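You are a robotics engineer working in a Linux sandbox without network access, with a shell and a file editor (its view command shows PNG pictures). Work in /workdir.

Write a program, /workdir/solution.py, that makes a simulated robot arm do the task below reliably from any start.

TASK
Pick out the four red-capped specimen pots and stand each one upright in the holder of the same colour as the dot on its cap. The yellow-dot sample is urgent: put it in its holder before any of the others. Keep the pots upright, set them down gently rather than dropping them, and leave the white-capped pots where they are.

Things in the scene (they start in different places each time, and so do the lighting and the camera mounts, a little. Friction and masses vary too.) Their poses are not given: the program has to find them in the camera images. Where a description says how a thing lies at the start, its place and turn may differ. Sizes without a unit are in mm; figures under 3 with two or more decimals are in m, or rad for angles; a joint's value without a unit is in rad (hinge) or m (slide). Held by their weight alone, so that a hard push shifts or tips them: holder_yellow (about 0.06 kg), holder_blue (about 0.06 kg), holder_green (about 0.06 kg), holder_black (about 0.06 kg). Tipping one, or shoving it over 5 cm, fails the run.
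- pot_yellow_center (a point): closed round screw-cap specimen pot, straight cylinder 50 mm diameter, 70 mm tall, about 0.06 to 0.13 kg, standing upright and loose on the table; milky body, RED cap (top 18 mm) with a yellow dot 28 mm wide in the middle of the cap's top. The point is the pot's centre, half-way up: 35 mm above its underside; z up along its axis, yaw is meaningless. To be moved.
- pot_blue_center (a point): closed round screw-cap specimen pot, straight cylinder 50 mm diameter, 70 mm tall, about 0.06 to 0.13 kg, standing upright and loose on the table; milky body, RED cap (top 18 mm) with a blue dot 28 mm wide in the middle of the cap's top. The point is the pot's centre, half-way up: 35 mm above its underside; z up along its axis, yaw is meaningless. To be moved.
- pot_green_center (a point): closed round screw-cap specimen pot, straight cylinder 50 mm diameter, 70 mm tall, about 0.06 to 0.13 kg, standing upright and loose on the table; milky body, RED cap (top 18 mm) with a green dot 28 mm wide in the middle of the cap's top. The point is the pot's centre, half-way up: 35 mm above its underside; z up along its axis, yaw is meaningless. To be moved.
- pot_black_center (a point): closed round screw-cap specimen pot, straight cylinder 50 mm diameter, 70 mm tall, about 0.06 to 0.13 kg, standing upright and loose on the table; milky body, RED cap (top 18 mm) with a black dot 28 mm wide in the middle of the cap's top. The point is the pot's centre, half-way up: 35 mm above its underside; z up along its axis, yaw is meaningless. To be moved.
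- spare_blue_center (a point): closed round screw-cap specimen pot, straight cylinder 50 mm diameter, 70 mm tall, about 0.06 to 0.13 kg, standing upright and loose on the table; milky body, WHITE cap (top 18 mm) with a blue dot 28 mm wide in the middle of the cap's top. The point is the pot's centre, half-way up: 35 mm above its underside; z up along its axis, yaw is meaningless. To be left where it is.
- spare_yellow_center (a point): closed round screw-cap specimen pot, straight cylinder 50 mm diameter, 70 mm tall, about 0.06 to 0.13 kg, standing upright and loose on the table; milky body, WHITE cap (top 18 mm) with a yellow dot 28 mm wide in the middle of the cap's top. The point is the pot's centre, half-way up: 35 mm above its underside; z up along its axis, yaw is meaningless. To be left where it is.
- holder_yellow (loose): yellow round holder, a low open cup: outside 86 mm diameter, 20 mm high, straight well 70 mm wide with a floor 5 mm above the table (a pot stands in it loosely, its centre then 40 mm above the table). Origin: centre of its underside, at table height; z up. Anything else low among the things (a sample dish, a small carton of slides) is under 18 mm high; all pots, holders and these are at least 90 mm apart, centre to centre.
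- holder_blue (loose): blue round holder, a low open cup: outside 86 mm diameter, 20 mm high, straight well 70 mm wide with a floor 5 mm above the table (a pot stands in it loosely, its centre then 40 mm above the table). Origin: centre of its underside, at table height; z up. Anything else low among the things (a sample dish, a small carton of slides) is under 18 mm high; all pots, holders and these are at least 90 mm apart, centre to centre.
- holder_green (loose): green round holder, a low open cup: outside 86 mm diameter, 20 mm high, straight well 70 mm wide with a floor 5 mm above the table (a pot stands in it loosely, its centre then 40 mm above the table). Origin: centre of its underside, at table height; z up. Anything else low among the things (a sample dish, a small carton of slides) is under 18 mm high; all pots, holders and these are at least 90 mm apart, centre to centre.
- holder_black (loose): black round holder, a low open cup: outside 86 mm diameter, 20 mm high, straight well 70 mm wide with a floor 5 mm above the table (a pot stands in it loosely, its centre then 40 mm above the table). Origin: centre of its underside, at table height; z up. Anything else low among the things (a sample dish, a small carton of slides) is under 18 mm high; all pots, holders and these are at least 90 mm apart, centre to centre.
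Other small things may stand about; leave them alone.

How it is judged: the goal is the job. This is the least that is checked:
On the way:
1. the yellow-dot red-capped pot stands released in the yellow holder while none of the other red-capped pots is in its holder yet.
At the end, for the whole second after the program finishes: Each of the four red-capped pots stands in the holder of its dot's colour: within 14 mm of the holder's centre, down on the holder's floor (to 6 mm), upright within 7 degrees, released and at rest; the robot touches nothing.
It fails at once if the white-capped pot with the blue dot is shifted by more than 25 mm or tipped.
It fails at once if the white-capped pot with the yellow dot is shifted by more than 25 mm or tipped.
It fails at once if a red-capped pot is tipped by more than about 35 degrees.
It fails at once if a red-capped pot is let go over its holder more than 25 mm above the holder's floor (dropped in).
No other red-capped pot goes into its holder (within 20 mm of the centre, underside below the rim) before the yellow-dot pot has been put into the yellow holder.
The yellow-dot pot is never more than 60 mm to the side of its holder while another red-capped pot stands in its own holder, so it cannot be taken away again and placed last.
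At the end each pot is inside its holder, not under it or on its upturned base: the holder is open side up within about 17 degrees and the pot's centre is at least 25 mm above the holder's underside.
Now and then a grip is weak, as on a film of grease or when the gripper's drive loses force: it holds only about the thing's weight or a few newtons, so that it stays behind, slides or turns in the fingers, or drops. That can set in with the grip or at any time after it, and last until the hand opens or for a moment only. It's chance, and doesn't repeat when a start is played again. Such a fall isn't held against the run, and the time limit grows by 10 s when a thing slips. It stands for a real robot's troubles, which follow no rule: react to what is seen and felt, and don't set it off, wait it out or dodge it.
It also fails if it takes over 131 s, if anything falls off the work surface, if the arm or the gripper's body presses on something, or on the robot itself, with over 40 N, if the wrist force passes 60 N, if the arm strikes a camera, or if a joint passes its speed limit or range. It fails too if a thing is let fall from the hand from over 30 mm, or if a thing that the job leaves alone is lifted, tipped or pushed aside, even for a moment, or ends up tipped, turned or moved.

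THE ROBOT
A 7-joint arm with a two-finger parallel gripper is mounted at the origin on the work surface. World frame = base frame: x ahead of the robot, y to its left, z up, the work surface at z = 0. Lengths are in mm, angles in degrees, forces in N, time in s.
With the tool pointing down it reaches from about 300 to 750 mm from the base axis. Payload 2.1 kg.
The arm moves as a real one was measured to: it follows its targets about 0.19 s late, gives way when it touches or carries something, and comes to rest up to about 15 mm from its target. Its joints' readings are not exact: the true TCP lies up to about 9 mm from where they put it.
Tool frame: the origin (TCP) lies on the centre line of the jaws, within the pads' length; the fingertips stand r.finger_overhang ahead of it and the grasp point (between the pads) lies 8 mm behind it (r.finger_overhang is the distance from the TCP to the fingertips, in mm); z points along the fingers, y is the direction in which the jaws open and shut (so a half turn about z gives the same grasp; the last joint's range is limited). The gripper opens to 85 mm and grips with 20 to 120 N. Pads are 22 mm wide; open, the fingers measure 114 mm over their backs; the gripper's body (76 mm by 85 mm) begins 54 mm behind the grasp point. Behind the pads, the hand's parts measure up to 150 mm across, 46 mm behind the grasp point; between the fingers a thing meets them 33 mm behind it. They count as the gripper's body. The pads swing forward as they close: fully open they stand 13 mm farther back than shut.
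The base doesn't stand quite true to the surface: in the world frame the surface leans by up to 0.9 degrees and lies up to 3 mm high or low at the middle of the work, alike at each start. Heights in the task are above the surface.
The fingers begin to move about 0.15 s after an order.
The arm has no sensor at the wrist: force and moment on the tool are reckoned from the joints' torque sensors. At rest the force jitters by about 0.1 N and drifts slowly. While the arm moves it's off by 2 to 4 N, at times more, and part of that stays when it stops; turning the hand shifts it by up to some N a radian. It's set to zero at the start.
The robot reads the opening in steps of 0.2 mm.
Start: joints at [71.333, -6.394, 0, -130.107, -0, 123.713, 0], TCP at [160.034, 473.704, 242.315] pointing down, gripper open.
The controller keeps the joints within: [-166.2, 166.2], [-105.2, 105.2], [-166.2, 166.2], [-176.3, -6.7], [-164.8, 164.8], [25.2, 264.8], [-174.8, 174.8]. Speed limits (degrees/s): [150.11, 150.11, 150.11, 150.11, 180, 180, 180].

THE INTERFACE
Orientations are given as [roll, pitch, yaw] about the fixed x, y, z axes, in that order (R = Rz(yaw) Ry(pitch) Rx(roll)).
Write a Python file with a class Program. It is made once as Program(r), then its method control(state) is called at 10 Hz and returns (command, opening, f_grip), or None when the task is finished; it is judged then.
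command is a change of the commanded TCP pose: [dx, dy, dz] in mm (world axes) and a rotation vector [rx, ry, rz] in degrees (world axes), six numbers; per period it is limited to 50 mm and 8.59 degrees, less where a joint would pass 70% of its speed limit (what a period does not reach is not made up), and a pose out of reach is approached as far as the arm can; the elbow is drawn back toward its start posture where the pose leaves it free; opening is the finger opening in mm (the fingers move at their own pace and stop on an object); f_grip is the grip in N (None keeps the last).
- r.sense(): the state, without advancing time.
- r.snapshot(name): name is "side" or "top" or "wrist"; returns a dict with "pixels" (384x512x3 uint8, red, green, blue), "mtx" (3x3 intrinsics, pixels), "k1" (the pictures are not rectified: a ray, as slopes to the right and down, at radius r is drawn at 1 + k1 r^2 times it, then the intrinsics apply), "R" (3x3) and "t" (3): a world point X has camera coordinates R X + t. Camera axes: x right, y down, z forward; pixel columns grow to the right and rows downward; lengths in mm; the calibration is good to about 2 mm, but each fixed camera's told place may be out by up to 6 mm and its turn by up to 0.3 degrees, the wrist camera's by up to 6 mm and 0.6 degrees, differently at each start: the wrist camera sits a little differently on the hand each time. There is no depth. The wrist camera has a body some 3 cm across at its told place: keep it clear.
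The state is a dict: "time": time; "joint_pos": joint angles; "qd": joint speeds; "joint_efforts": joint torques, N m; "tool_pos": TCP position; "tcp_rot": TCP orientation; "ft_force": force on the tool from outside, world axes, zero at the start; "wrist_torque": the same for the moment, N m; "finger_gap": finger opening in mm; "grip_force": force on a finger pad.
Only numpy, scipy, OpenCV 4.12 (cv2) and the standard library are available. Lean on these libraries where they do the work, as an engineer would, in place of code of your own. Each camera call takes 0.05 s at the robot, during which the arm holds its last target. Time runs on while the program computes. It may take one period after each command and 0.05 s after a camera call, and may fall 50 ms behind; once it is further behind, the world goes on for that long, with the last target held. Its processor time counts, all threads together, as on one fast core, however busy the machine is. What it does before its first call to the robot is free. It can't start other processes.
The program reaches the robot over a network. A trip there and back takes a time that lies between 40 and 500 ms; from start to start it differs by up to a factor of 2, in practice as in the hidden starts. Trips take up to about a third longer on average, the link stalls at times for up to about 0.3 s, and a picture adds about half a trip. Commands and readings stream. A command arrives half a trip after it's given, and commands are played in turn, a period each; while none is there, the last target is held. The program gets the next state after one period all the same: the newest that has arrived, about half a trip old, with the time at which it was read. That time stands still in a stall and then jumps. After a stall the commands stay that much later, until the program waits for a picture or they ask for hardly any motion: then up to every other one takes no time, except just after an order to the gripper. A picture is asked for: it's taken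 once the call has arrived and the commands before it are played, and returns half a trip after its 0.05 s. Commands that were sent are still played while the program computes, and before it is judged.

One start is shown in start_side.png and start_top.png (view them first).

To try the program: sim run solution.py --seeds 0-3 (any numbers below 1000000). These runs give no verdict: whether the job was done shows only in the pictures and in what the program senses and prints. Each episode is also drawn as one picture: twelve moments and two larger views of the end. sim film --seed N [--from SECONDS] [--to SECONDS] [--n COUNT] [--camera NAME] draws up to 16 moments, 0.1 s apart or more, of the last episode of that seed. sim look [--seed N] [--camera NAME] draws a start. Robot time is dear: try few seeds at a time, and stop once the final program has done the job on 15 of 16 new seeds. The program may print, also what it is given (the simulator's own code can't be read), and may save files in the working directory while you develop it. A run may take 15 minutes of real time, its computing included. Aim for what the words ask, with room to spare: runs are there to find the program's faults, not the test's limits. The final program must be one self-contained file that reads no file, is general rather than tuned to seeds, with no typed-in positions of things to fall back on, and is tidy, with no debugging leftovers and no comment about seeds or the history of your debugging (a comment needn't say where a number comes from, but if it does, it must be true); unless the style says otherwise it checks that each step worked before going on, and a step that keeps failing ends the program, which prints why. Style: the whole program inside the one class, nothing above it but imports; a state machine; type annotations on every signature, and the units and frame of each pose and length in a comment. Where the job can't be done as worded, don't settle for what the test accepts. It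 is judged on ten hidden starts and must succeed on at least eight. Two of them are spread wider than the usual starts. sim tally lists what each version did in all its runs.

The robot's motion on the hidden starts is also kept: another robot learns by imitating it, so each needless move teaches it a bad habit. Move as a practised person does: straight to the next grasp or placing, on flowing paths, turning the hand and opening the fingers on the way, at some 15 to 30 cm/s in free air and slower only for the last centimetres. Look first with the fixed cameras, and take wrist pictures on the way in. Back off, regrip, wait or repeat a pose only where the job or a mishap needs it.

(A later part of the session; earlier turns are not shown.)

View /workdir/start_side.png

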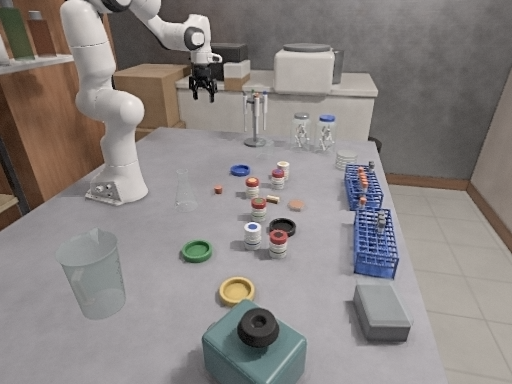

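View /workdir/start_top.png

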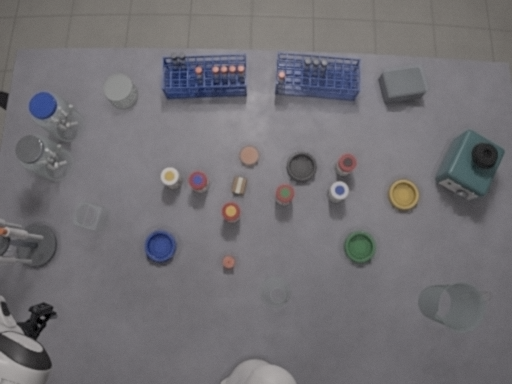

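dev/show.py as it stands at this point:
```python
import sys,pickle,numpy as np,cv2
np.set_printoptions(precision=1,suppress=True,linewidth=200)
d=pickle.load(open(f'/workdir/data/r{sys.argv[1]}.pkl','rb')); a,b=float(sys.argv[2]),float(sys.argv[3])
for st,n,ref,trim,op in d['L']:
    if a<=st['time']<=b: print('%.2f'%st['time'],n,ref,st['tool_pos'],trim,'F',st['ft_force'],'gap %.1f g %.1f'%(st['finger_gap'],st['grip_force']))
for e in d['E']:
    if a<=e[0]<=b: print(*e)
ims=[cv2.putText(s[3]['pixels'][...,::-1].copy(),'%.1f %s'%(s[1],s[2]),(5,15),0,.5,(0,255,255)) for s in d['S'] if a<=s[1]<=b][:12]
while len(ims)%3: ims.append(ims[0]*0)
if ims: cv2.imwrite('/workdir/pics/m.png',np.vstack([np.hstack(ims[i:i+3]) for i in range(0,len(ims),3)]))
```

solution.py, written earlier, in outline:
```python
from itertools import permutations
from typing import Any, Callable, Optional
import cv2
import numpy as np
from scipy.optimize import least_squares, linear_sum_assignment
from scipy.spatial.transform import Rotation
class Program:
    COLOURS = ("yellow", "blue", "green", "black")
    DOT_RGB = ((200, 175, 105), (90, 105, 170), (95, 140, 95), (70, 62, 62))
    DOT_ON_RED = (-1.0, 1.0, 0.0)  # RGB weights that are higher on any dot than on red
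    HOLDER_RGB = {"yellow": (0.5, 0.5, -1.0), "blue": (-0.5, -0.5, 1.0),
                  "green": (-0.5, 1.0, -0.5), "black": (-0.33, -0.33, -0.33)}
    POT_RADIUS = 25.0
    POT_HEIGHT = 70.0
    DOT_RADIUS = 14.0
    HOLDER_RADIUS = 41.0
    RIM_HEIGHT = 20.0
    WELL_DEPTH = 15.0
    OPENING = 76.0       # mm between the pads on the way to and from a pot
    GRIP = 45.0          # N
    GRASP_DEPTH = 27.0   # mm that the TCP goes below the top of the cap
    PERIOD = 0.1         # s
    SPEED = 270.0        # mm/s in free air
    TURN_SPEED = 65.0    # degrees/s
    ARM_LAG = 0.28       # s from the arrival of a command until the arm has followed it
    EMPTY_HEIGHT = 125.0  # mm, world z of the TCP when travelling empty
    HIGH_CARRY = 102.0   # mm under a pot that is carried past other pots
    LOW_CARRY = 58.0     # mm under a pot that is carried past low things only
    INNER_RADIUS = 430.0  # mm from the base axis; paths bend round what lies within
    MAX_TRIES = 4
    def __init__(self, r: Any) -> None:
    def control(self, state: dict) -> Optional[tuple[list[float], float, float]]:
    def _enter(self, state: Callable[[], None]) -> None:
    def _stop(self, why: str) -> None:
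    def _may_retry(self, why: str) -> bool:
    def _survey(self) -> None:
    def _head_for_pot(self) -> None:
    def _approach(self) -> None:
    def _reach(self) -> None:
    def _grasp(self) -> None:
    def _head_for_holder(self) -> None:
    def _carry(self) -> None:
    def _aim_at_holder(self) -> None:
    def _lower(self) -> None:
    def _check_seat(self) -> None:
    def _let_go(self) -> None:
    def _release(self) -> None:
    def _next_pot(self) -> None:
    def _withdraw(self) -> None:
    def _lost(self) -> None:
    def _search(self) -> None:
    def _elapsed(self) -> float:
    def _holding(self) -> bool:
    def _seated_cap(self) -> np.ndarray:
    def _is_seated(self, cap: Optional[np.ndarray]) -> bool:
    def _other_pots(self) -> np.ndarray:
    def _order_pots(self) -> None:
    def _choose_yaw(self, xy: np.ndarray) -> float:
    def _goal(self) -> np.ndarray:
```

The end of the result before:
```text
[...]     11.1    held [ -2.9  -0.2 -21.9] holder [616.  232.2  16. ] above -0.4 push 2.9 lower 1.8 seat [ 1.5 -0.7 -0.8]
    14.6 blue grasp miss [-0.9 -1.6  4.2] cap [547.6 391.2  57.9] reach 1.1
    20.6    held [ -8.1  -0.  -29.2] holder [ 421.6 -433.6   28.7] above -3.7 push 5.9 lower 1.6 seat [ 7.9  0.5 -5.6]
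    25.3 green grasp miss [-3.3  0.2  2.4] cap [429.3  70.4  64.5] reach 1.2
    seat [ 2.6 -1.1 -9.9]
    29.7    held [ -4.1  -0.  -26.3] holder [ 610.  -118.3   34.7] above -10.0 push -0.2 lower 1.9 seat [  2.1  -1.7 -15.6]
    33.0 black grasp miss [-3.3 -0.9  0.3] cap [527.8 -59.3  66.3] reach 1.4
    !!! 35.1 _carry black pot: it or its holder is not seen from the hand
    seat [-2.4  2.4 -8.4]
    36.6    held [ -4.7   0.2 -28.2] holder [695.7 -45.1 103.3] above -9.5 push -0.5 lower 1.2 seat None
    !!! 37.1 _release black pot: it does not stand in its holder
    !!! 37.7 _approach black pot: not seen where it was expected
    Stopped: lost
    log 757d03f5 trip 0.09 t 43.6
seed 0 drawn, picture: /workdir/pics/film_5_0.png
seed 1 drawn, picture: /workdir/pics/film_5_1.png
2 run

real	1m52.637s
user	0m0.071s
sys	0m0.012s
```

```bash
cd /workdir; python3 dev/show.py 757d03f5 19 38 | grep -E "cap |holder "; cp pics/m.png pics/m2.png; python3 dev/show.py 374bd4d9 2.5 37 | awk '$1<17.5 || /cap|holder/'
```

View /workdir/pics/m.png

View /workdir/pics/m2.png

```text
21.1917 cap blue [ 421.6 -433.6   83.7] [ 429.5 -433.1   78.1] 0.015073754000000106
24.1 cap green [422.  84.  70.] [429.3  70.4  64.5] 0.015565203999999833
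27.7833 cap green [569.4 -76.7 171. ] [564.5 -76.3 171.6] 0.013332367000000067
27.7833 holder green [ 602. -102.   20.] [ 610.  -118.3   34.7] 0.01599574700000006
29.6917 cap green [ 611.8 -119.5   81.3] [ 612.6 -119.5   79.9] 0.017197837000000105
30.1917 cap green [ 610.  -118.3   89.7] [ 612.1 -120.    74.1] 0.015264729999999949
31.5917 cap black [521. -42.  70.] [527.8 -59.3  66.3] 0.015829910999999974
35.075 cap black [653.7 -44.2 173.2] [649.8 -41.  174.7] 0.01592053300000007
35.075 holder black [701. -39.  20.] None 0.0071062719999999135
35.3917 cap black [686.7 -37.6 155.7] [686.8 -37.8 155.5] 0.021737171000000055
35.3917 holder black [701. -39.  20.] [695.7 -45.1 103.3] 0.02359106199999994
36.575 cap black [693.2 -42.6 150.1] [693.3 -42.7 149.9] 0.016264449999999986
37.0667 cap black [695.7 -45.1 158.3] None 0.022222978000000282
37.6583 cap black [695.7 -45.1 158.3] None 0.002826489999999904
2.58 _approach [533.4 116.3 163.7  47.5] [441.5 191.5 214.8] [0. 0.] F [ 0.6 -0.4  0.5] gap 76.0 g 0.0
2.68 _approach [552.5  98.  152.3  46.3] [461.3 171.9 204.2] [0. 0.] F [ 0.3 -0.5 -0.6] gap 76.0 g 0.0
2.77 _approach [571.7  79.7 141.9  45.1] [478.1 155.7 194.3] [0. 0.] F [ 0.2  0.8 -0.2] gap 76.0 g 0.0
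2.88 _approach [590.8  61.4 132.7  43.8] [497.9 136.5 182. ] [0. 0.] F [ 1.6  0.2 -0.1] gap 76.0 g 0.0
2.98 _approach [610.   43.1 125.   42.6] [516.4 118.7 170.4] [0. 0.] F [ 0.4  0.2 -0.6] gap 76.0 g 0.0
3.07 _approach [629.1  24.8 119.1  41.4] [531.9 103.6 160.9] [0. 0.] F [ 1.9 -0.3 -0.5] gap 76.0 g 0.0
3.17 _approach [647.8   6.9 114.8  40.2] [552.2  83.3 149.4] [0. 0.] F [0.6 0.2 0.1] gap 76.0 g 0.0
3.28 _approach [663.   -7.6 112.1  39.2] [572.9  62.2 139.3] [0. 0.] F [ 1.   0.1 -0.6] gap 76.0 g 0.0
3.36 _approach [672.6 -16.8 110.6  38.6] [587.8  48.  133.2] [0. 0.] F [ 0.1 -1.3 -0.6] gap 76.0 g 0.0
3.48 _reach [676.  -22.3 103.6  38.4] [613.7  24.9 124.6] [0. 0.] F [ 1.1  0.2 -0.3] gap 76.0 g 0.0
3.83 _reach [674.6 -29.6  93.7  38.3] [664.7 -22.8 109.5] [0. 0.] F [ 2.3 -1.9 -0.1] gap 76.0 g 0.0
3.94 _reach [674.1 -31.3  82.8  38.3] [668.8 -24.5 107.7] [1.4 1.2] F [ 1.  -0.8 -0.5] gap 76.0 g 0.0
4.04 _reach [674.1 -31.3  72.2  38.3] [670.6 -22.7 106.9] [2.6 1.5] F [1.  0.2 0.3] gap 76.0 g 0.0
4.14 _reach [674.1 -31.3  62.9  38.3] [671.  -22.7 103.6] [3.8 1.1] F [2.1 0.3 0.9] gap 76.0 g 0.0
4.23 _reach [674.1 -31.3  55.2  38.3] [669.2 -25.7  97.3] [3.8 1.1] F [ 2.6 -1.4  0.6] gap 76.0 g 0.0
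4.34 _reach [674.1 -31.3  49.6  38.3] [667.1 -29.2  87.1] [5.3 0.6] F [ 0.7 -1.2 -0.8] gap 76.0 g 0.0
4.42 _reach [674.1 -31.3  46.2  38.3] [667.  -30.4  79.2] [6.8 0.3] F [ 1.6 -0.5 -0.4] gap 76.0 g 0.0
4.53 _reach [674.1 -31.3  44.6  38.3] [667.7 -30.3  66.7] [8.3 0.1] F [ 1.9 -1.3  0.5] gap 76.0 g 0.0
4.63 _reach [674.1 -31.3  44.6  38.3] [668.5 -29.3  57.2] [ 9.7 -0.4] F [ 0.9 -0.7 -0.2] gap 76.0 g 0.0
4.74 _reach [674.1 -31.3  44.6  38.3] [669.7 -28.4  49.8] [10.8 -1.2] F [ 1.7 -1.1 -0.6] gap 76.0 g 0.0
4.83 _reach [674.1 -31.3  44.6  38.3] [671.2 -28.3  46. ] [11.5 -1.9] F [ 1.7 -0.8 -0.4] gap 76.0 g 0.0
4.94 _grasp [674.1 -31.3  44.6  38.3] [673.2 -28.8  44.1] [11.7 -2.6] F [ 1.1 -0.2 -0.9] gap 76.0 g 0.0
5.04 _grasp [674.1 -31.3  44.6  38.3] [675.3 -29.5  44.1] [11.7 -2.6] F [ 1.5 -0.8 -0.2] gap 76.0 g 0.0
5.13 _grasp [674.1 -31.3  44.6  38.3] [677.  -30.3  44.7] [11.7 -2.6] F [ 1.1 -1.  -0.4] gap 76.0 g 0.0
5.24 _grasp [674.1 -31.3  44.6  38.3] [678.4 -31.3  45.3] [11.7 -2.6] F [ 1.  -0.9 -0.3] gap 74.5 g 0.0
5.31 _grasp [674.1 -31.3  44.6  38.3] [678.9 -31.8  45.4] [11.7 -2.6] F [ 1.6 -0.9 -0.5] gap 65.6 g 0.0
5.43 _carry [674.1 -31.3  45.3  38.3] [679.7 -32.3  46.1] [10.  -2.2] F [ 1.1 -1.5 -0.3] gap 49.1 g 47.0
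5.53 _carry [674.1 -31.3  50.8  38.3] [681.1 -32.3  47.1] [ 8.5 -1.8] F [ 1.4 -1.2 -1.4] gap 49.1 g 46.6
5.64 _carry [674.1 -31.3  63.9  38.3] [680.7 -32.1  46. ] [ 7.2 -1.6] F [ 1.5 -0.7 -0.7] gap 49.1 g 46.8
5.74 _carry [674.1 -31.3  83.6  38.3] [680.8 -32.   45.9] [ 6.1 -1.3] F [ 0.6 -0.7  2.8] gap 49.1 g 47.2
5.84 _carry [673.9 -30.8 105.9  38.3] [681.  -32.   45.9] [ 5.2 -1.1] F [ 1.  -0.6  1. ] gap 49.1 g 47.2
5.94 _carry [672.  -26.3 125.7  37.8] [681.3 -32.1  46.5] [ 4.4 -1. ] F [ 1.7 -1.2 -2.4] gap 49.1 g 46.8
6.04 _carry [667.5 -15.4 138.7  36.6] [683.2 -32.3  51.5] [ 3.8 -0.8] F [ 1.3 -0.8 -2.9] gap 49.1 g 46.8
6.12 _carry [660.3   2.  144.3  34.7] [684.9 -32.3  60.6] [ 3.2 -0.7] F [ 1.9 -0.8 -3.7] gap 49.1 g 46.8
6.23 _carry [651.5  23.3 145.   32.3] [685.9 -31.1  83.3] [ 2.7 -0.6] F [ 1.7 -1.7 -2.7] gap 49.1 g 46.8
6.33 _carry [642.7  44.7 144.4  30. ] [685.6 -27.3 106.9] [ 2.3 -0.5] F [ 2.6 -1.4 -1.5] gap 49.1 g 46.8
6.43 _carry [635.6  62.  140.5  28.1] [684.2 -19.1 127.7] [ 2.  -0.4] F [ 2.9 -2.  -0.3] gap 49.1 g 46.8
6.53 _carry [631.1  73.  134.5  26.9] [679.9  -6.4 139.2] [ 1.7 -0.4] F [ 2.9 -3.4 -0.4] gap 49.1 g 46.8
6.64 _lower [630.3  76.9 124.4  26.4] [669.2  17.6 142.9] [ 1.7 -0.4] F [ 2.4 -1.8 -0.2] gap 49.1 g 46.8
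6.97 _lower [634.2  75.3 114.1  26.3] [637.8  78.6 128.5] [ 1.7 -0.4] F [ 1.5  0.1 -1.1] gap 49.1 g 46.7
7.08 _lower [635.2  74.8 103.1  26.3] [635.3  79.9 125.8] [ 0.5 -1.6] F [ 2.2 -1.5 -1.3] gap 49.1 g 46.7
7.16 _lower [635.2  74.8  91.7  26.3] [635.1  78.9 124.8] [-0.6 -2.4] F [ 2.7 -1.4  0.1] gap 49.1 g 46.7
7.28 _lower [635.2  74.8  80.9  26.3] [633.8  78.2 120.8] [-1.3 -2.8] F [ 3.3 -1.4 -0.6] gap 49.1 g 46.7
7.38 _lower [635.2  74.8  71.1  26.3] [633.   77.2 115.1] [-1.  -3.3] F [ 3.  -1.6 -0.1] gap 49.1 g 46.7
7.45 _lower [635.2  74.8  62.7  26.3] [632.7  76.1 109.4] [-0.4 -3.6] F [ 3.2 -2.4 -1.2] gap 49.1 g 46.7
7.58 _lower [635.2  74.8  56.1  26.3] [631.6  73.6  95.4] [ 0.5 -3.3] F [ 2.8 -1.2 -1. ] gap 49.1 g 46.7
7.68 _lower [635.2  74.8  51.3  26.3] [630.7  72.1  82.2] [ 1.6 -2.7] F [ 2.4 -1.3 -0.7] gap 49.1 g 46.7
7.77 _lower [635.2  74.8  48.2  26.3] [630.4  71.6  72.8] [ 2.8 -1.9] F [ 3.1 -1.  -1.1] gap 49.1 g 46.7
7.88 _lower [635.2  74.8  46.7  26.3] [630.4  71.4  61.9] [ 4.  -1.1] F [ 2.4 -1.5 -0.4] gap 49.1 g 46.7
7.97 _lower [635.2  74.8  45.2  26.3] [630.3  71.5  55.7] [ 5.2 -0.3] F [ 2.1 -2.2 -0.7] gap 49.1 g 46.7
8.07 _lower [635.2  74.8  43.7  26.3] [630.1  72.   49.9] [ 5.2 -0.3] F [ 3.2 -1.  -1. ] gap 49.1 g 46.7
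8.18 _lower [635.2  74.8  42.2  26.3] [630.9  72.6  49.4] [ 5.2 -0.3] F [ 2.6 -1.4 -0.4] gap 49.1 g 46.7
8.28 _lower [635.2  74.8  40.7  26.3] [631.5  73.3  49.2] [ 5.2 -0.3] F [ 1.6 -1.9  1.2] gap 49.1 g 46.9
8.37 _release [635.2  74.8  40.7  26.3] [632.   73.6  49.1] [ 5.2 -0.3] F [ 1.1 -2.7  3.1] gap 49.1 g 47.0
8.48 _release [635.2  74.8  40.7  26.3] [632.4  73.8  49. ] [ 5.2 -0.3] F [ 0.6 -2.5  4.1] gap 49.1 g 47.0
8.58 _release [635.2  74.8  40.7  26.3] [632.4  73.9  49. ] [ 5.2 -0.3] F [ 0.3 -2.4  4.7] gap 49.1 g 47.1
8.68 _release [635.2  74.8  40.7  26.3] [632.4  73.9  49. ] [ 5.2 -0.3] F [ 1.7 -2.1  0.7] gap 49.7 g 25.6
8.78 _approach [635.2  74.8  41.5  26.3] [632.5  74.1  47.1] [ 4.4 -0.2] F [ 2.7 -1.8  0.4] gap 62.1 g 0.0
9.10 _approach [635.2  74.8  48.   26.3] [632.6  74.6  40.7] [ 3.8 -0.2] F [ 1.4 -2.4 -0.1] gap 76.0 g 0.0
9.22 _approach [635.2  74.8  62.6  26.3] [633.1  74.5  41. ] [ 3.2 -0.2] F [ 1.5 -2.4  0.4] gap 76.0 g 0.0
9.32 _approach [635.2  74.8  82.9  26.3] [633.4  74.6  41.2] [ 2.7 -0.1] F [ 1.6 -2.1  0.7] gap 76.0 g 0.0
9.43 _approach [635.3  74.2 103.1  26.2] [633.9  74.7  41.6] [ 2.3 -0.1] F [ 1.1 -2.4 -0.2] gap 76.0 g 0.0
9.53 _approach [636.   69.2 117.7  25.5] [636.   75.   43.6] [ 2.  -0.1] F [ 2.3 -2.2 -1.6] gap 76.0 g 0.0
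9.62 _approach [637.9  57.2 124.2  23.7] [639.9  75.6  50.7] [ 1.7 -0.1] F [ 2.7 -1.4 -2.1] gap 76.0 g 0.0
9.70 _approach [640.8  38.2 125.   20.7] [642.   76.1  60.2] [ 1.4 -0.1] F [ 2.8 -2.1 -2.3] gap 76.0 g 0.0
9.82 _approach [644.3  14.8 125.   17.2] [643.7  76.2  82.1] [ 1.2 -0.1] F [ 2.9 -1.2 -0.8] gap 76.0 g 0.0
9.91 _approach [648.   -9.1 125.   13.5] [644.4  74.7  98.2] [ 1.  -0.1] F [ 2.7 -0.7  0.8] gap 76.0 g 0.0
10.03 _approach [651.6 -33.1 125.    9.8] [645.   66.7 115.9] [ 0.9 -0. ] F [ 1.5  0.8 -0.4] gap 76.0 g 0.0
10.12 _approach [655.2 -57.1 125.    6.2] [646.1  51.2 123. ] [ 0.7 -0. ] F [3.6 1.1 0.8] gap 76.0 g 0.0
10.22 _approach [658.9 -81.1 125.    2.5] [647.3  30.  123.9] [ 0.6 -0. ] F [ 2.9 -1.6 -0.9] gap 76.0 g 0.0
10.32 _approach [ 662.4 -104.5  124.4   -1.1] [647.8   2.9 123.7] [ 0.5 -0. ] F [ 2.5 -2.1 -0.1] gap 76.0 g 0.0
10.42 _approach [ 665.3 -123.5  120.5   -4. ] [648.8 -24.5 124. ] [ 0.5 -0. ] F [ 2.8 -2.4 -0.2] gap 76.0 g 0.0
10.53 _approach [ 667.2 -135.5  114.5   -5.8] [650.9 -51.9 124.6] [ 0.4 -0. ] F [ 2.  -3.1 -0.2] gap 76.0 g 0.0
10.62 _reach [ 667.7 -142.3  103.9   -6.6] [653.3 -73.8 125. ] [ 0.4 -0. ] F [ 2.5 -2.6 -0.1] gap 76.0 g 0.0
11.00 _reach [ 666.8 -150.3   93.2   -6.7] [ 662.  -139.3  114.8] [1.7 0.6] F [ 3.5 -4.3 -1.3] gap 76.0 g 0.0
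11.10 _reach [ 666.6 -152.1   82.    -6.7] [ 663.2 -140.8  111.6] [2.8 1.1] F [ 2.6 -4.2 -0.8] gap 76.0 g 0.0
11.21 _reach [ 666.6 -152.1   71.1   -6.7] [ 663.8 -140.9  109. ] [3.7 1.2] F [ 2.7 -3.8 -0. ] gap 76.0 g 0.0
11.32 _reach [ 666.6 -152.1   61.4   -6.7] [ 662.8 -142.9  103.4] [4.9 1.1] F [ 3.4 -3.7  0.2] gap 76.0 g 0.0
11.42 _reach [ 666.6 -152.1   53.5   -6.7] [ 660.7 -147.1   94.8] [4.9 1.1] F [ 3.5 -4.1 -0.1] gap 76.0 g 0.0
11.52 _reach [ 666.6 -152.1   47.8   -6.7] [ 659.7 -150.7   84.2] [6.4 0.8] F [ 3.3 -4.1  0.4] gap 76.0 g 0.0
11.62 _reach [ 666.6 -152.1   44.2   -6.7] [ 660.1 -151.9   72.9] [7.9 0.7] F [ 2.8 -4.   0.5] gap 76.0 g 0.0
11.72 _reach [ 666.6 -152.1   42.6   -6.7] [ 661.  -151.5   62.2] [9.3 0.6] F [ 4.5 -4.1 -0. ] gap 76.0 g 0.0
11.81 _reach [ 666.6 -152.1   42.6   -6.7] [ 661.8 -150.8   53.9] [10.5  0.3] F [ 3.5 -3.8 -0.8] gap 76.0 g 0.0
11.91 _reach [ 666.6 -152.1   42.6   -6.7] [ 663.1 -150.2   47.5] [11.4 -0.2] F [ 4.2 -3.8 -0.4] gap 76.0 g 0.0
12.01 _grasp [ 666.6 -152.1   42.6   -6.7] [ 664.8 -149.9   43.7] [11.8 -0.8] F [ 3.2 -4.5 -0.9] gap 76.0 g 0.0
12.11 _grasp [ 666.6 -152.1   42.6   -6.7] [ 666.7 -149.9   42.2] [11.8 -0.8] F [ 3.2 -3.8  0.1] gap 76.0 g 0.0
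12.20 _grasp [ 666.6 -152.1   42.6   -6.7] [ 668.7 -150.1   42.2] [11.8 -0.8] F [ 2.8 -3.7 -0.7] gap 76.0 g 0.0
12.32 _grasp [ 666.6 -152.1   42.6   -6.7] [ 670.7 -150.5   42.9] [11.8 -0.8] F [ 2.4 -2.9 -0.6] gap 72.5 g 0.0
12.41 _grasp [ 666.6 -152.1   42.6   -6.7] [ 671.7 -150.7   43.3] [11.8 -0.8] F [ 1.8 -3.4 -0.4] gap 59.6 g 0.0
12.48 _carry [ 666.6 -152.1   43.3   -6.7] [ 672.3 -150.8   43.7] [10.  -0.7] F [-0.1 -3.4  5.7] gap 49.1 g 45.5
12.62 _carry [ 666.6 -152.1   49.    -6.7] [ 673.7 -150.8   44.6] [ 8.5 -0.6] F [ 3.3 -3.6 -1.1] gap 49.1 g 46.8
12.72 _carry [ 666.6 -152.1   62.3   -6.7] [ 673.7 -150.6   44. ] [ 7.3 -0.5] F [ 3.5 -3.7  0.8] gap 49.1 g 47.1
12.82 _carry [ 666.6 -152.1   82.4   -6.7] [ 673.7 -150.7   44. ] [ 6.2 -0.4] F [ 3.6 -3.4  1.2] gap 49.1 g 47.1
12.92 _carry [ 666.2 -151.6  105.2   -6.7] [ 673.8 -150.7   44. ] [ 5.2 -0.3] F [ 3.1 -3.4  0.5] gap 49.1 g 47.1
13.00 _carry [ 662.5 -147.5  125.3   -6.7] [ 674.  -150.9   44.4] [ 4.5 -0.3] F [ 3.7 -3.5 -1.7] gap 49.1 g 46.9
13.11 _carry [ 653.7 -137.4  138.6   -6.7] [ 675.6 -151.8   48.8] [ 3.8 -0.2] F [ 3.  -3.6 -3.1] gap 49.1 g 47.0
13.22 _carry [ 639.6 -121.5  144.3   -6.7] [ 677.6 -152.5   62.7] [ 3.2 -0.2] F [ 3.7 -4.3 -3.8] gap 49.1 g 46.9
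13.32 _carry [ 622.4 -101.9  145.    -6.7] [ 678.3 -152.    83.7] [ 2.7 -0.2] F [ 2.3 -4.2 -1.6] gap 49.1 g 46.9
13.42 _carry [604.7 -81.8 145.   -6.7] [ 678.  -149.2  108. ] [ 2.3 -0.2] F [ 3.4 -3.7 -1.2] gap 49.1 g 46.9
13.50 _carry [587.  -61.8 145.   -6.7] [ 674.9 -143.6  125.2] [ 2.  -0.1] F [ 4.4 -4.4  0.3] gap 49.1 g 46.9
13.59 _carry [569.3 -41.7 145.   -6.7] [ 666.3 -132.9  136.8] [ 1.7 -0.1] F [ 5.2 -5.8  0.2] gap 49.1 g 46.9
13.72 _carry [551.6 -21.6 145.   -6.7] [ 644.8 -109.8  141.1] [ 1.4 -0.1] F [ 4.5 -4.6 -1.5] gap 49.1 g 46.8
13.81 _carry [534.   -1.5 145.   -6.7] [628.  -89.4 140. ] [ 1.2 -0.1] F [ 3.2 -4.7 -0.6] gap 49.1 g 46.8
13.92 _carry [516.3  18.6 145.   -6.7] [607.8 -64.4 137.6] [ 1.  -0.1] F [ 3.2 -5.6 -2.1] gap 49.1 g 46.8
14.00 _carry [498.6  38.6 145.   -6.7] [591.9 -45.8 136.3] [ 0.9 -0.1] F [ 5.1 -3.7 -1.8] gap 49.1 g 46.8
14.11 _carry [480.9  58.7 145.   -6.7] [571.2 -22.8 135.7] [ 0.7 -0. ] F [ 3.4 -4.  -1.3] gap 49.1 g 46.8
14.21 _carry [463.2  78.8 145.   -6.7] [552.   -2.3 136.1] [ 0.6 -0. ] F [ 3.6 -3.7 -2.1] gap 49.1 g 46.8
14.31 _carry [446.   98.4 144.4  -6.7] [532.9  17.9 136.7] [ 0.5 -0. ] F [ 3.5 -3.9 -1.3] gap 49.1 g 46.8
14.40 _carry [431.9 114.3 140.5  -6.7] [515.4  36.5 137.1] [ 0.5 -0. ] F [ 4.4 -5.6 -1. ] gap 49.1 g 46.8
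14.52 _carry [423.1 124.4 134.5  -6.7] [493.3  60.  137.5] [ 0.4 -0. ] F [ 3.6 -4.4 -1.6] gap 49.1 g 46.8
14.61 _lower [420.2 127.5 124.7  -6.7] [476.   78.2 137.7] [ 0.4 -0. ] F [ 4.4 -4.7 -1.2] gap 49.1 g 46.8
14.94 _lower [422.9 124.  114.9  -6.7] [426.7 125.5 131.1] [ 0.4 -0. ] F [ 2.7 -2.6 -2. ] gap 49.1 g 46.8
15.04 _lower [423.7 123.  104.3  -6.7] [422.7 126.4 129.2] [ 0.2 -0.2] F [ 2.8 -4.4 -1.1] gap 49.1 g 46.8
15.12 _lower [423.7 123.   93.5  -6.7] [422.2 126.1 128.1] [-0.1 -0.1] F [ 2.9 -3.8 -0.2] gap 49.1 g 46.8
15.25 _lower [423.7 123.   83.1  -6.7] [421.  125.5 123.4] [-0.1  0.1] F [ 3.4 -4.  -0.2] gap 49.1 g 46.8
15.32 _lower [423.7 123.   73.7  -6.7] [420.4 124.8 118.5] [ 0.5 -0. ] F [ 3.  -3.6 -0.2] gap 49.1 g 46.8
15.43 _lower [423.7 123.   65.8  -6.7] [420.  123.6 108.5] [ 1.4 -0.2] F [ 3.3 -4.7 -1.2] gap 49.1 g 46.8
15.55 _lower [423.7 123.   59.4  -6.7] [419.7 122.8  95.9] [ 2.4 -0.1] F [ 3.  -4.8 -1.6] gap 49.1 g 46.8
15.65 _lower [423.7 123.   54.8  -6.7] [419.7 122.4  85.5] [3.4 0. ] F [ 4.1 -3.9 -1.8] gap 49.1 g 46.8
15.75 _lower [423.7 123.   51.9  -6.7] [420.  121.9  76.2] [4.3 0.3] F [ 3.5 -4.  -1. ] gap 49.1 g 46.8
15.85 _lower [423.7 123.   50.5  -6.7] [420.3 121.5  68. ] [5.2 0.7] F [ 2.  -4.2 -0.7] gap 49.1 g 46.8
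15.93 _lower [423.7 123.   49.   -6.7] [420.3 121.3  62.1] [6.  1.1] F [ 3.3 -2.5 -1.6] gap 49.1 g 46.8
16.05 _lower [423.7 123.   47.5  -6.7] [420.2 121.2  55.5] [6.  1.1] F [ 3.  -4.1 -0.9] gap 49.1 g 46.8
16.15 _lower [423.7 123.   46.   -6.7] [420.2 121.2  51.7] [6.  1.1] F [ 2.8 -4.  -1.6] gap 49.1 g 46.8
16.25 _lower [423.7 123.   44.5  -6.7] [420.8 121.5  49.6] [6.  1.1] F [ 2.9 -4.3 -0.2] gap 49.1 g 46.8
16.35 _lower [423.7 123.   43.   -6.7] [421.7 122.   48.6] [6.  1.1] F [ 1.8 -4.4 -0.1] gap 49.1 g 46.8
16.40 _lower [423.7 123.   41.5  -6.7] [422.1 122.2  48.1] [6.  1.1] F [ 2.  -4.3 -0.8] gap 49.1 g 46.8
16.55 _lower [423.7 123.   40.   -6.7] [422.6 122.4  46.5] [6.  1.1] F [ 3.5 -3.6 -1. ] gap 49.1 g 46.8
16.63 _lower [423.7 123.   38.5  -6.7] [422.6 122.4  45.4] [6.  1.1] F [ 2.8 -3.4 -1.2] gap 49.1 g 46.8
16.74 _release [423.7 123.   38.5  -6.7] [422.5 122.4  44. ] [6.  1.1] F [-0.8 -4.2  7.1] gap 49.1 g 47.6
16.84 _release [423.7 123.   38.5  -6.7] [422.9 122.5  44.1] [6.  1.1] F [ 1.9 -4.   1.7] gap 49.1 g 47.0
16.94 _release [423.7 123.   38.5  -6.7] [423.1 122.6  44. ] [6.  1.1] F [ 1.8 -4.5  2.2] gap 49.1 g 47.0
17.04 _release [423.7 123.   38.5  -6.7] [423.3 122.6  44. ] [6.  1.1] F [ 1.6 -4.5  3.1] gap 49.1 g 47.1
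17.15 _approach [423.7 123.   39.3  -6.7] [423.4 122.6  42.9] [5.1 0.9] F [ 2.9 -4.1 -0.1] gap 63.3 g 0.0
17.48 _approach [423.7 123.   46.   -6.7] [423.3 122.3  39.4] [4.4 0.8] F [ 3.  -5.4 -0.6] gap 76.0 g 0.0
3.7167 cap yellow [677. -21.  70.] [674.1 -31.3  71.6] 0.028866588999999943
6.8667 cap yellow [653.5  48.7 165.8] [649.8  47.2 162.1] 0.012532105999999876
6.8667 holder yellow [629.  78.  20.] [631.4  73.5  15. ] 0.01900229500000017
9.025 cap yellow [631.4  73.5  70. ] [627.7  72.2  71.9] 0.013975421000000043
10.9167 cap green [ 668. -141.   70.] [ 666.6 -152.1   69.6] 0.01675071700000008
14.825 cap green [451.7 104.4 163.8] [445.  105.6 161.4] 0.013366363000000048
14.825 holder green [419. 129.  20.] [417.1 124.3  19.9] 0.016004169999999984
17.3917 cap green [417.1 124.3  74.9] [415.8 123.4  69.3] 0.012853903999999972
19.0333 cap black [515. -42.  70.] [513.8 -49.6  66.4] 0.012008695000000014
22.7333 cap black [570.4 175.  167.9] [562.8 173.6 168.5] 0.010289353000000112
22.7333 holder black [584. 204.  20.] [584.3 201.3  22.5] 0.016010320999999994
25.2583 cap black [589.2 201.1  69.8] [589.9 201.4  68.7] 0.012663435999999972
26.0 cap black [584.3 201.3  77.5] [589.8 202.7  68.1] 0.018881621999999876
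27.3833 cap blue [533. 126.  70.] [534.1 119.6  64.9] 0.013722384999999893
32.05 cap blue [587.9 304.5 170.6] [577.5 302.  170.9] 0.019535124000000126
32.05 holder blue [608. 342.  20.] [614.3 346.2  -0.2] 0.019943416999999908
33.7083 cap blue [618.8 348.1  68. ] [619.4 348.3  67. ] 0.02375921500000011
34.6167 cap blue [633.  352.5  79.5] [622.9 350.1  79.4] 0.013301000000000007
34.6167 holder blue [614.3 346.2  -0.2] [615.  344.3  15.1] 0.015706817000000095
36.7417 cap blue [615.  344.3  70.1] [608.3 340.2  67.1] 0.011992513000000038
```

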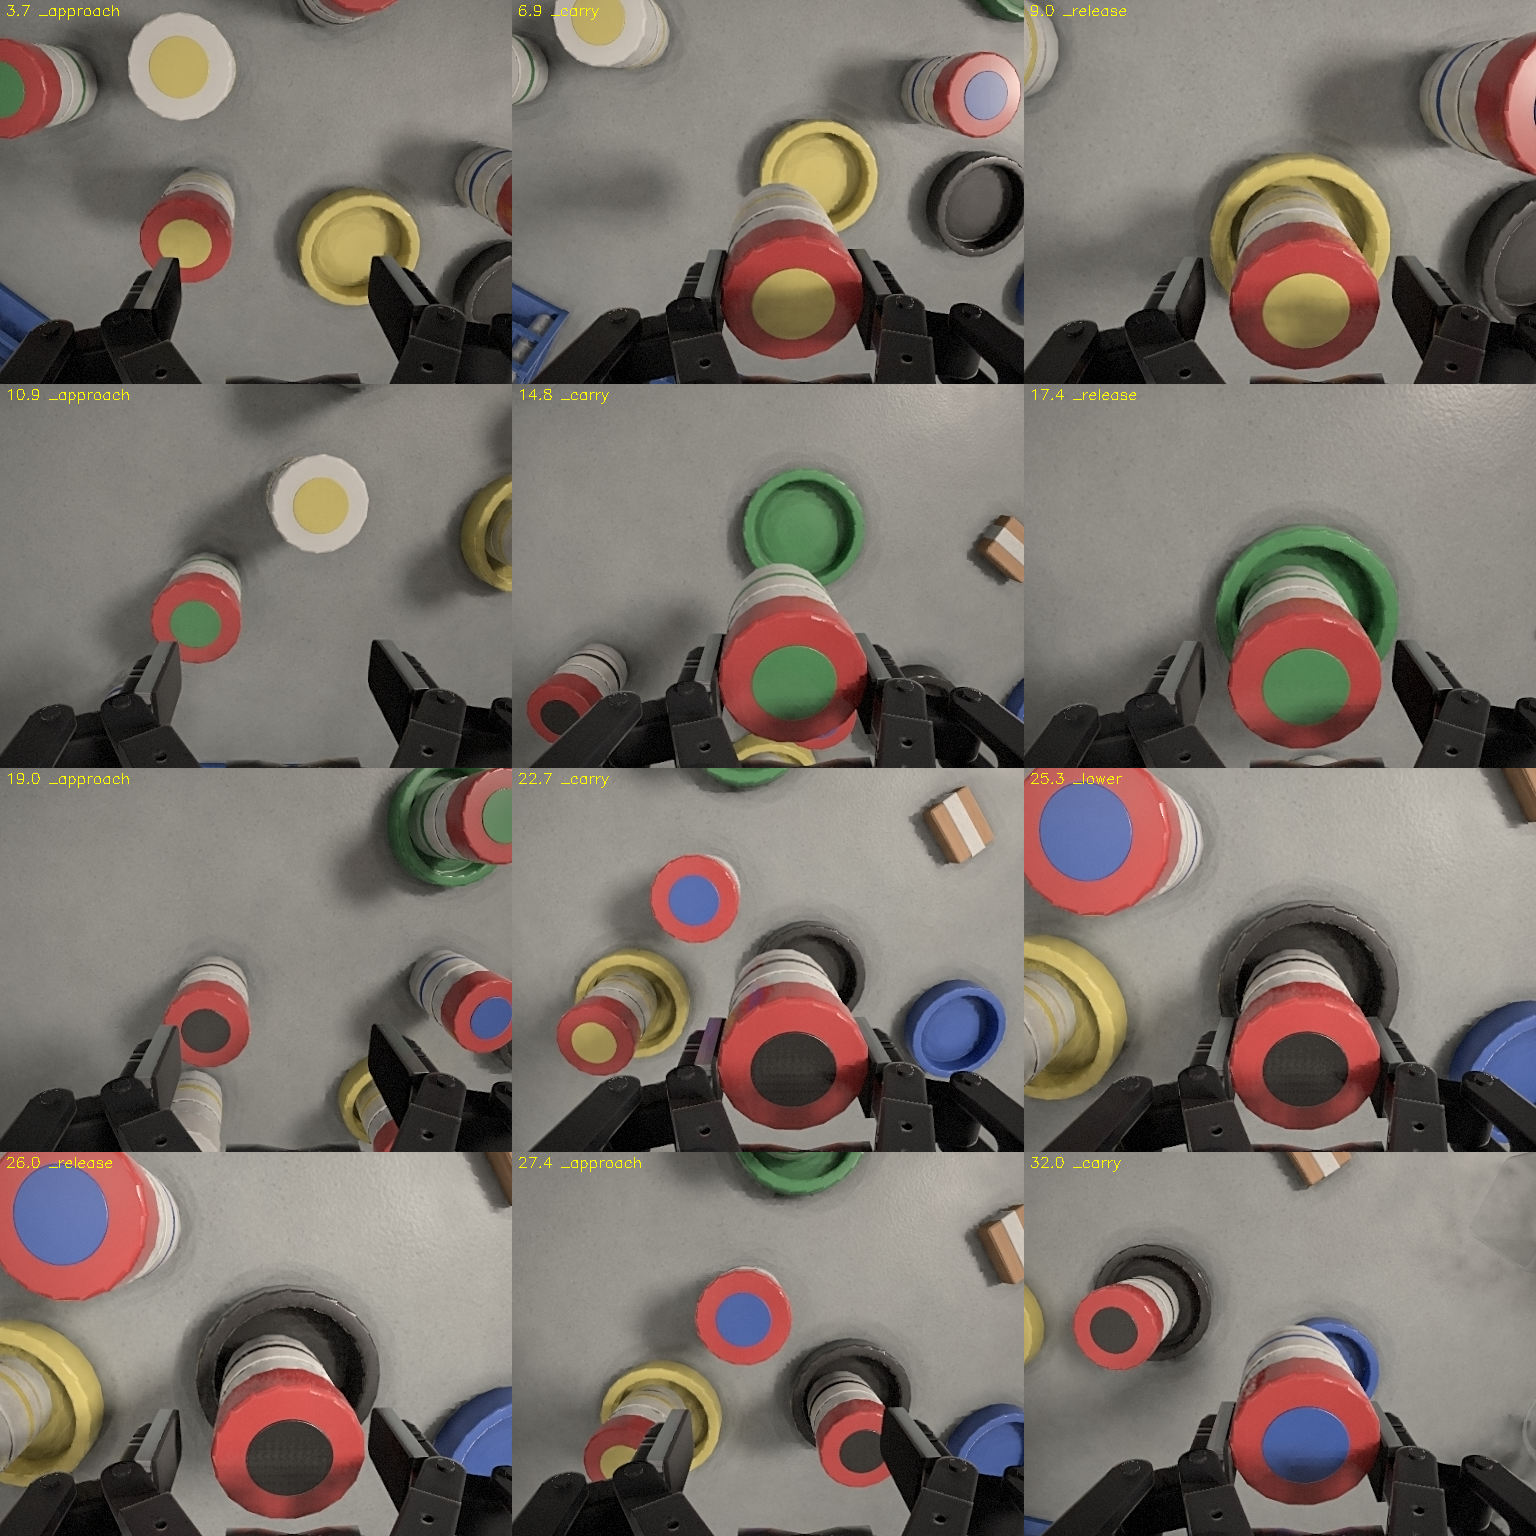

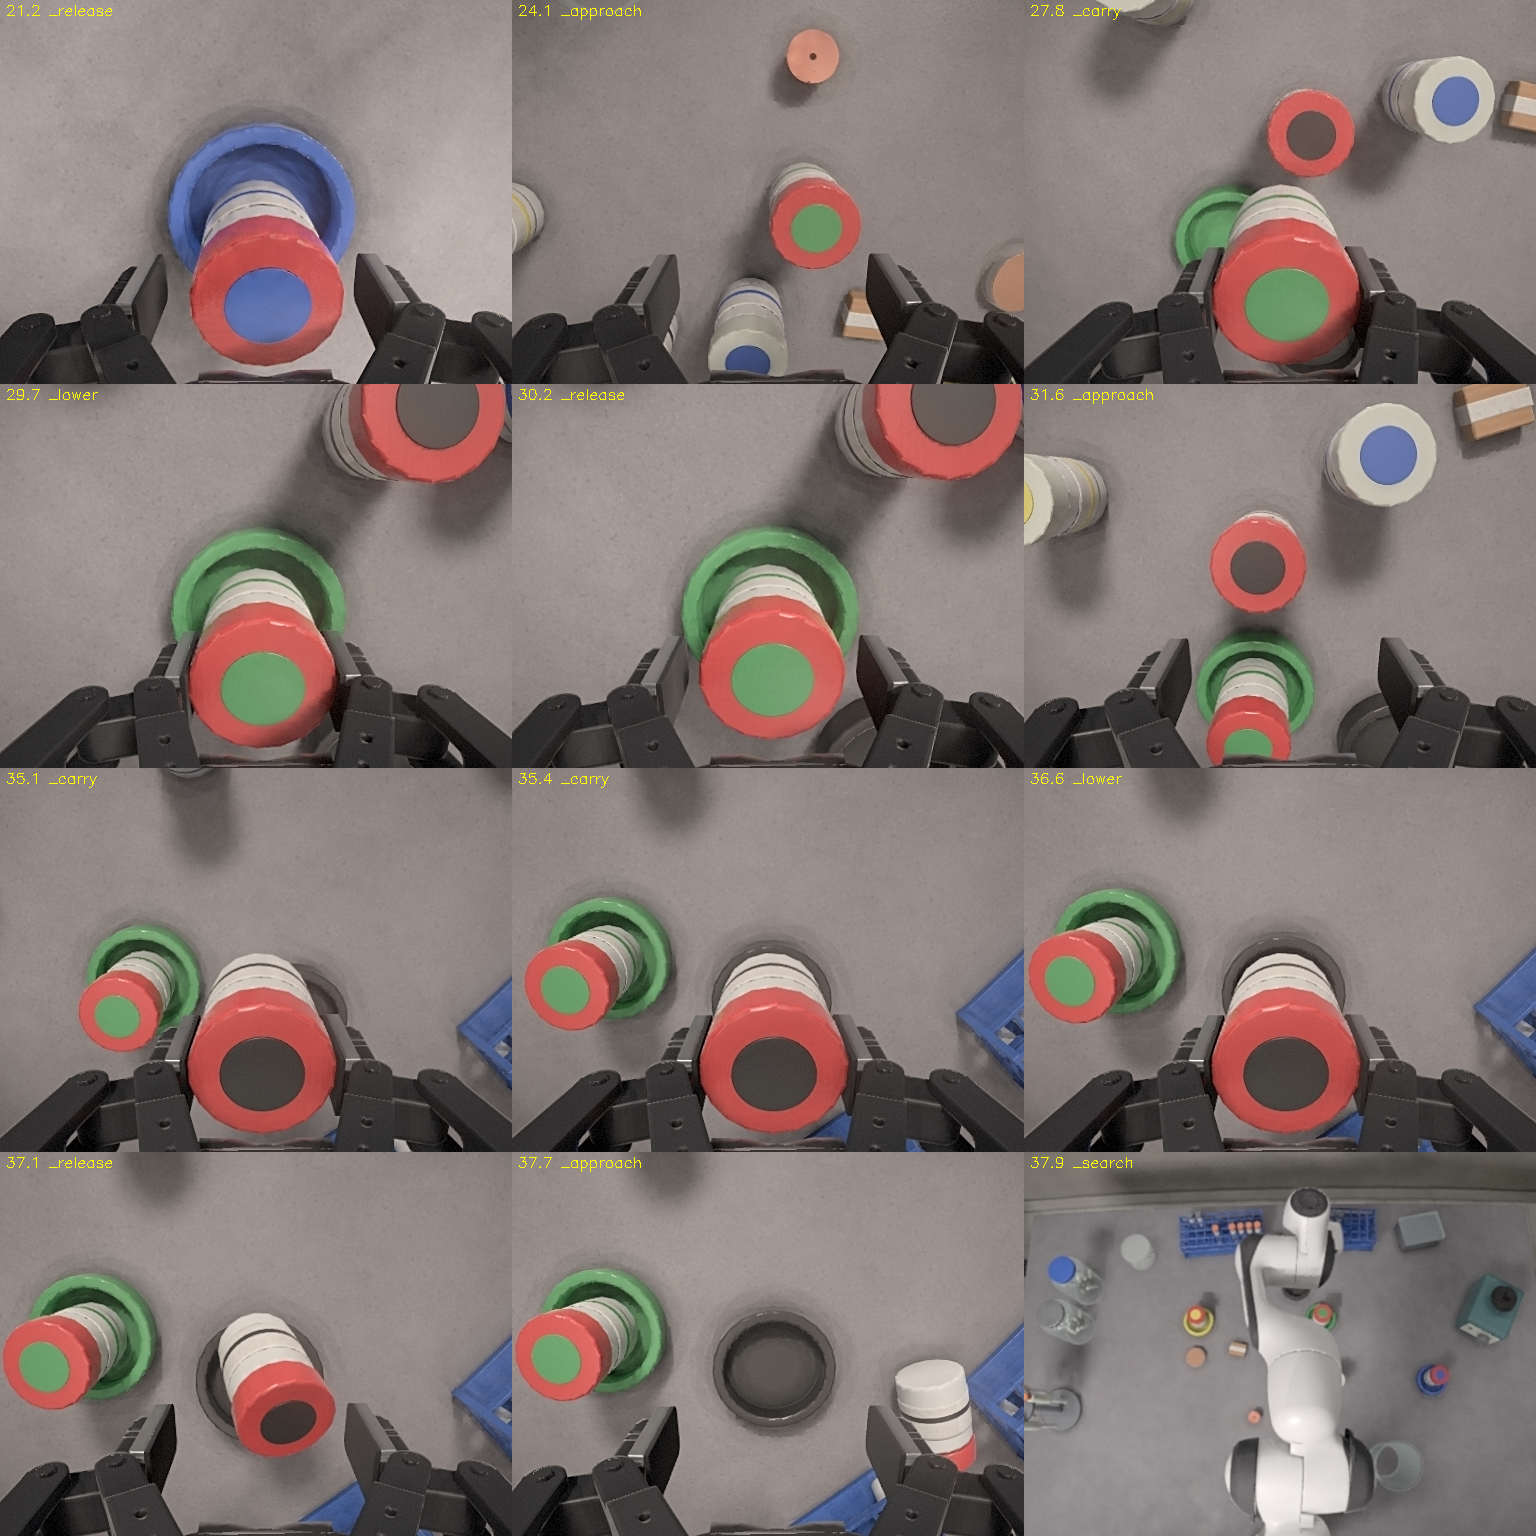

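```bash
cd /workdir; cat > dev/off2.py <<'E'
import sys; sys.path.insert(0,'.')
from solution import *
import pickle
np.set_printoptions(precision=1,suppress=True,linewidth=200)
for id in sys.argv[1:]:
    d=pickle.load(open(f'data/r{id}.pkl','rb')); p=Program(None); p.mount=d['mount']; p.mount_error=d['me']
    def W(s):
        p._picture=lambda n: dict(s[3]); return p._wrist_picture()
    for s in d['S']:
        if s[2]!='_release': continue
        c=s[5][0]; w=W(s); cap=p._find_cap(w,c,w['tool_pos']+[0,0,27],25)
        if cap is None: continue
        print(c,'cap-55',cap-[0,0,55])
        for R in (41,42):
            p.HOLDER_RADIUS=R; p.holders[c]=cap-[0,0,55]; h=p._find_holder(w,c,cap); print('   ',R,h,end='')
            for s2 in d['S']:
                if s2[2]=='_approach' and s2[1]<s[1] and s2[0]=='wrist':
                    w2=W(s2); u=p._project(w2,h)
                    if 60<u[0]<450 and 60<u[1]<215: print(' full',p._fit_circle(w2,h,R,p.HOLDER_RGB[c],20),end='')
            print()
E
python3 dev/off2.py 374bd4d9 757d03f5
```

```text
yellow cap-55 [627.7  72.2  16.9]
    41 [629.2  75.8  33. ]
    42 [630.6  76.8  28.7]
green cap-55 [415.8 123.4  14.3]
    41 [416.6 128.1  21.2]
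    42 [418.2 128.3  17.6]
black cap-55 [589.8 202.7  13.1]
    41 [584.7 205.7  16.6]
    42 [586.1 206.4  12.8]
blue cap-55 [608.3 340.2  12.1]
    41 [614.8 345.1  24. ]
    42 [616.3 345.8  20.6]
yellow cap-55 [617.5 231.5  15.2]
    41 [614.5 233.   18.4]
    42 [616.  233.4  14.7]
blue cap-55 [ 429.5 -433.1   23.1]
    41 [ 420.7 -432.7   28.4]
    42 [ 422.1 -432.6   24.7]
green cap-55 [ 612.1 -120.    19.1]
    41 [ 612.3 -121.2   26. ]
    42 [ 613.9 -121.3   22.1]
```

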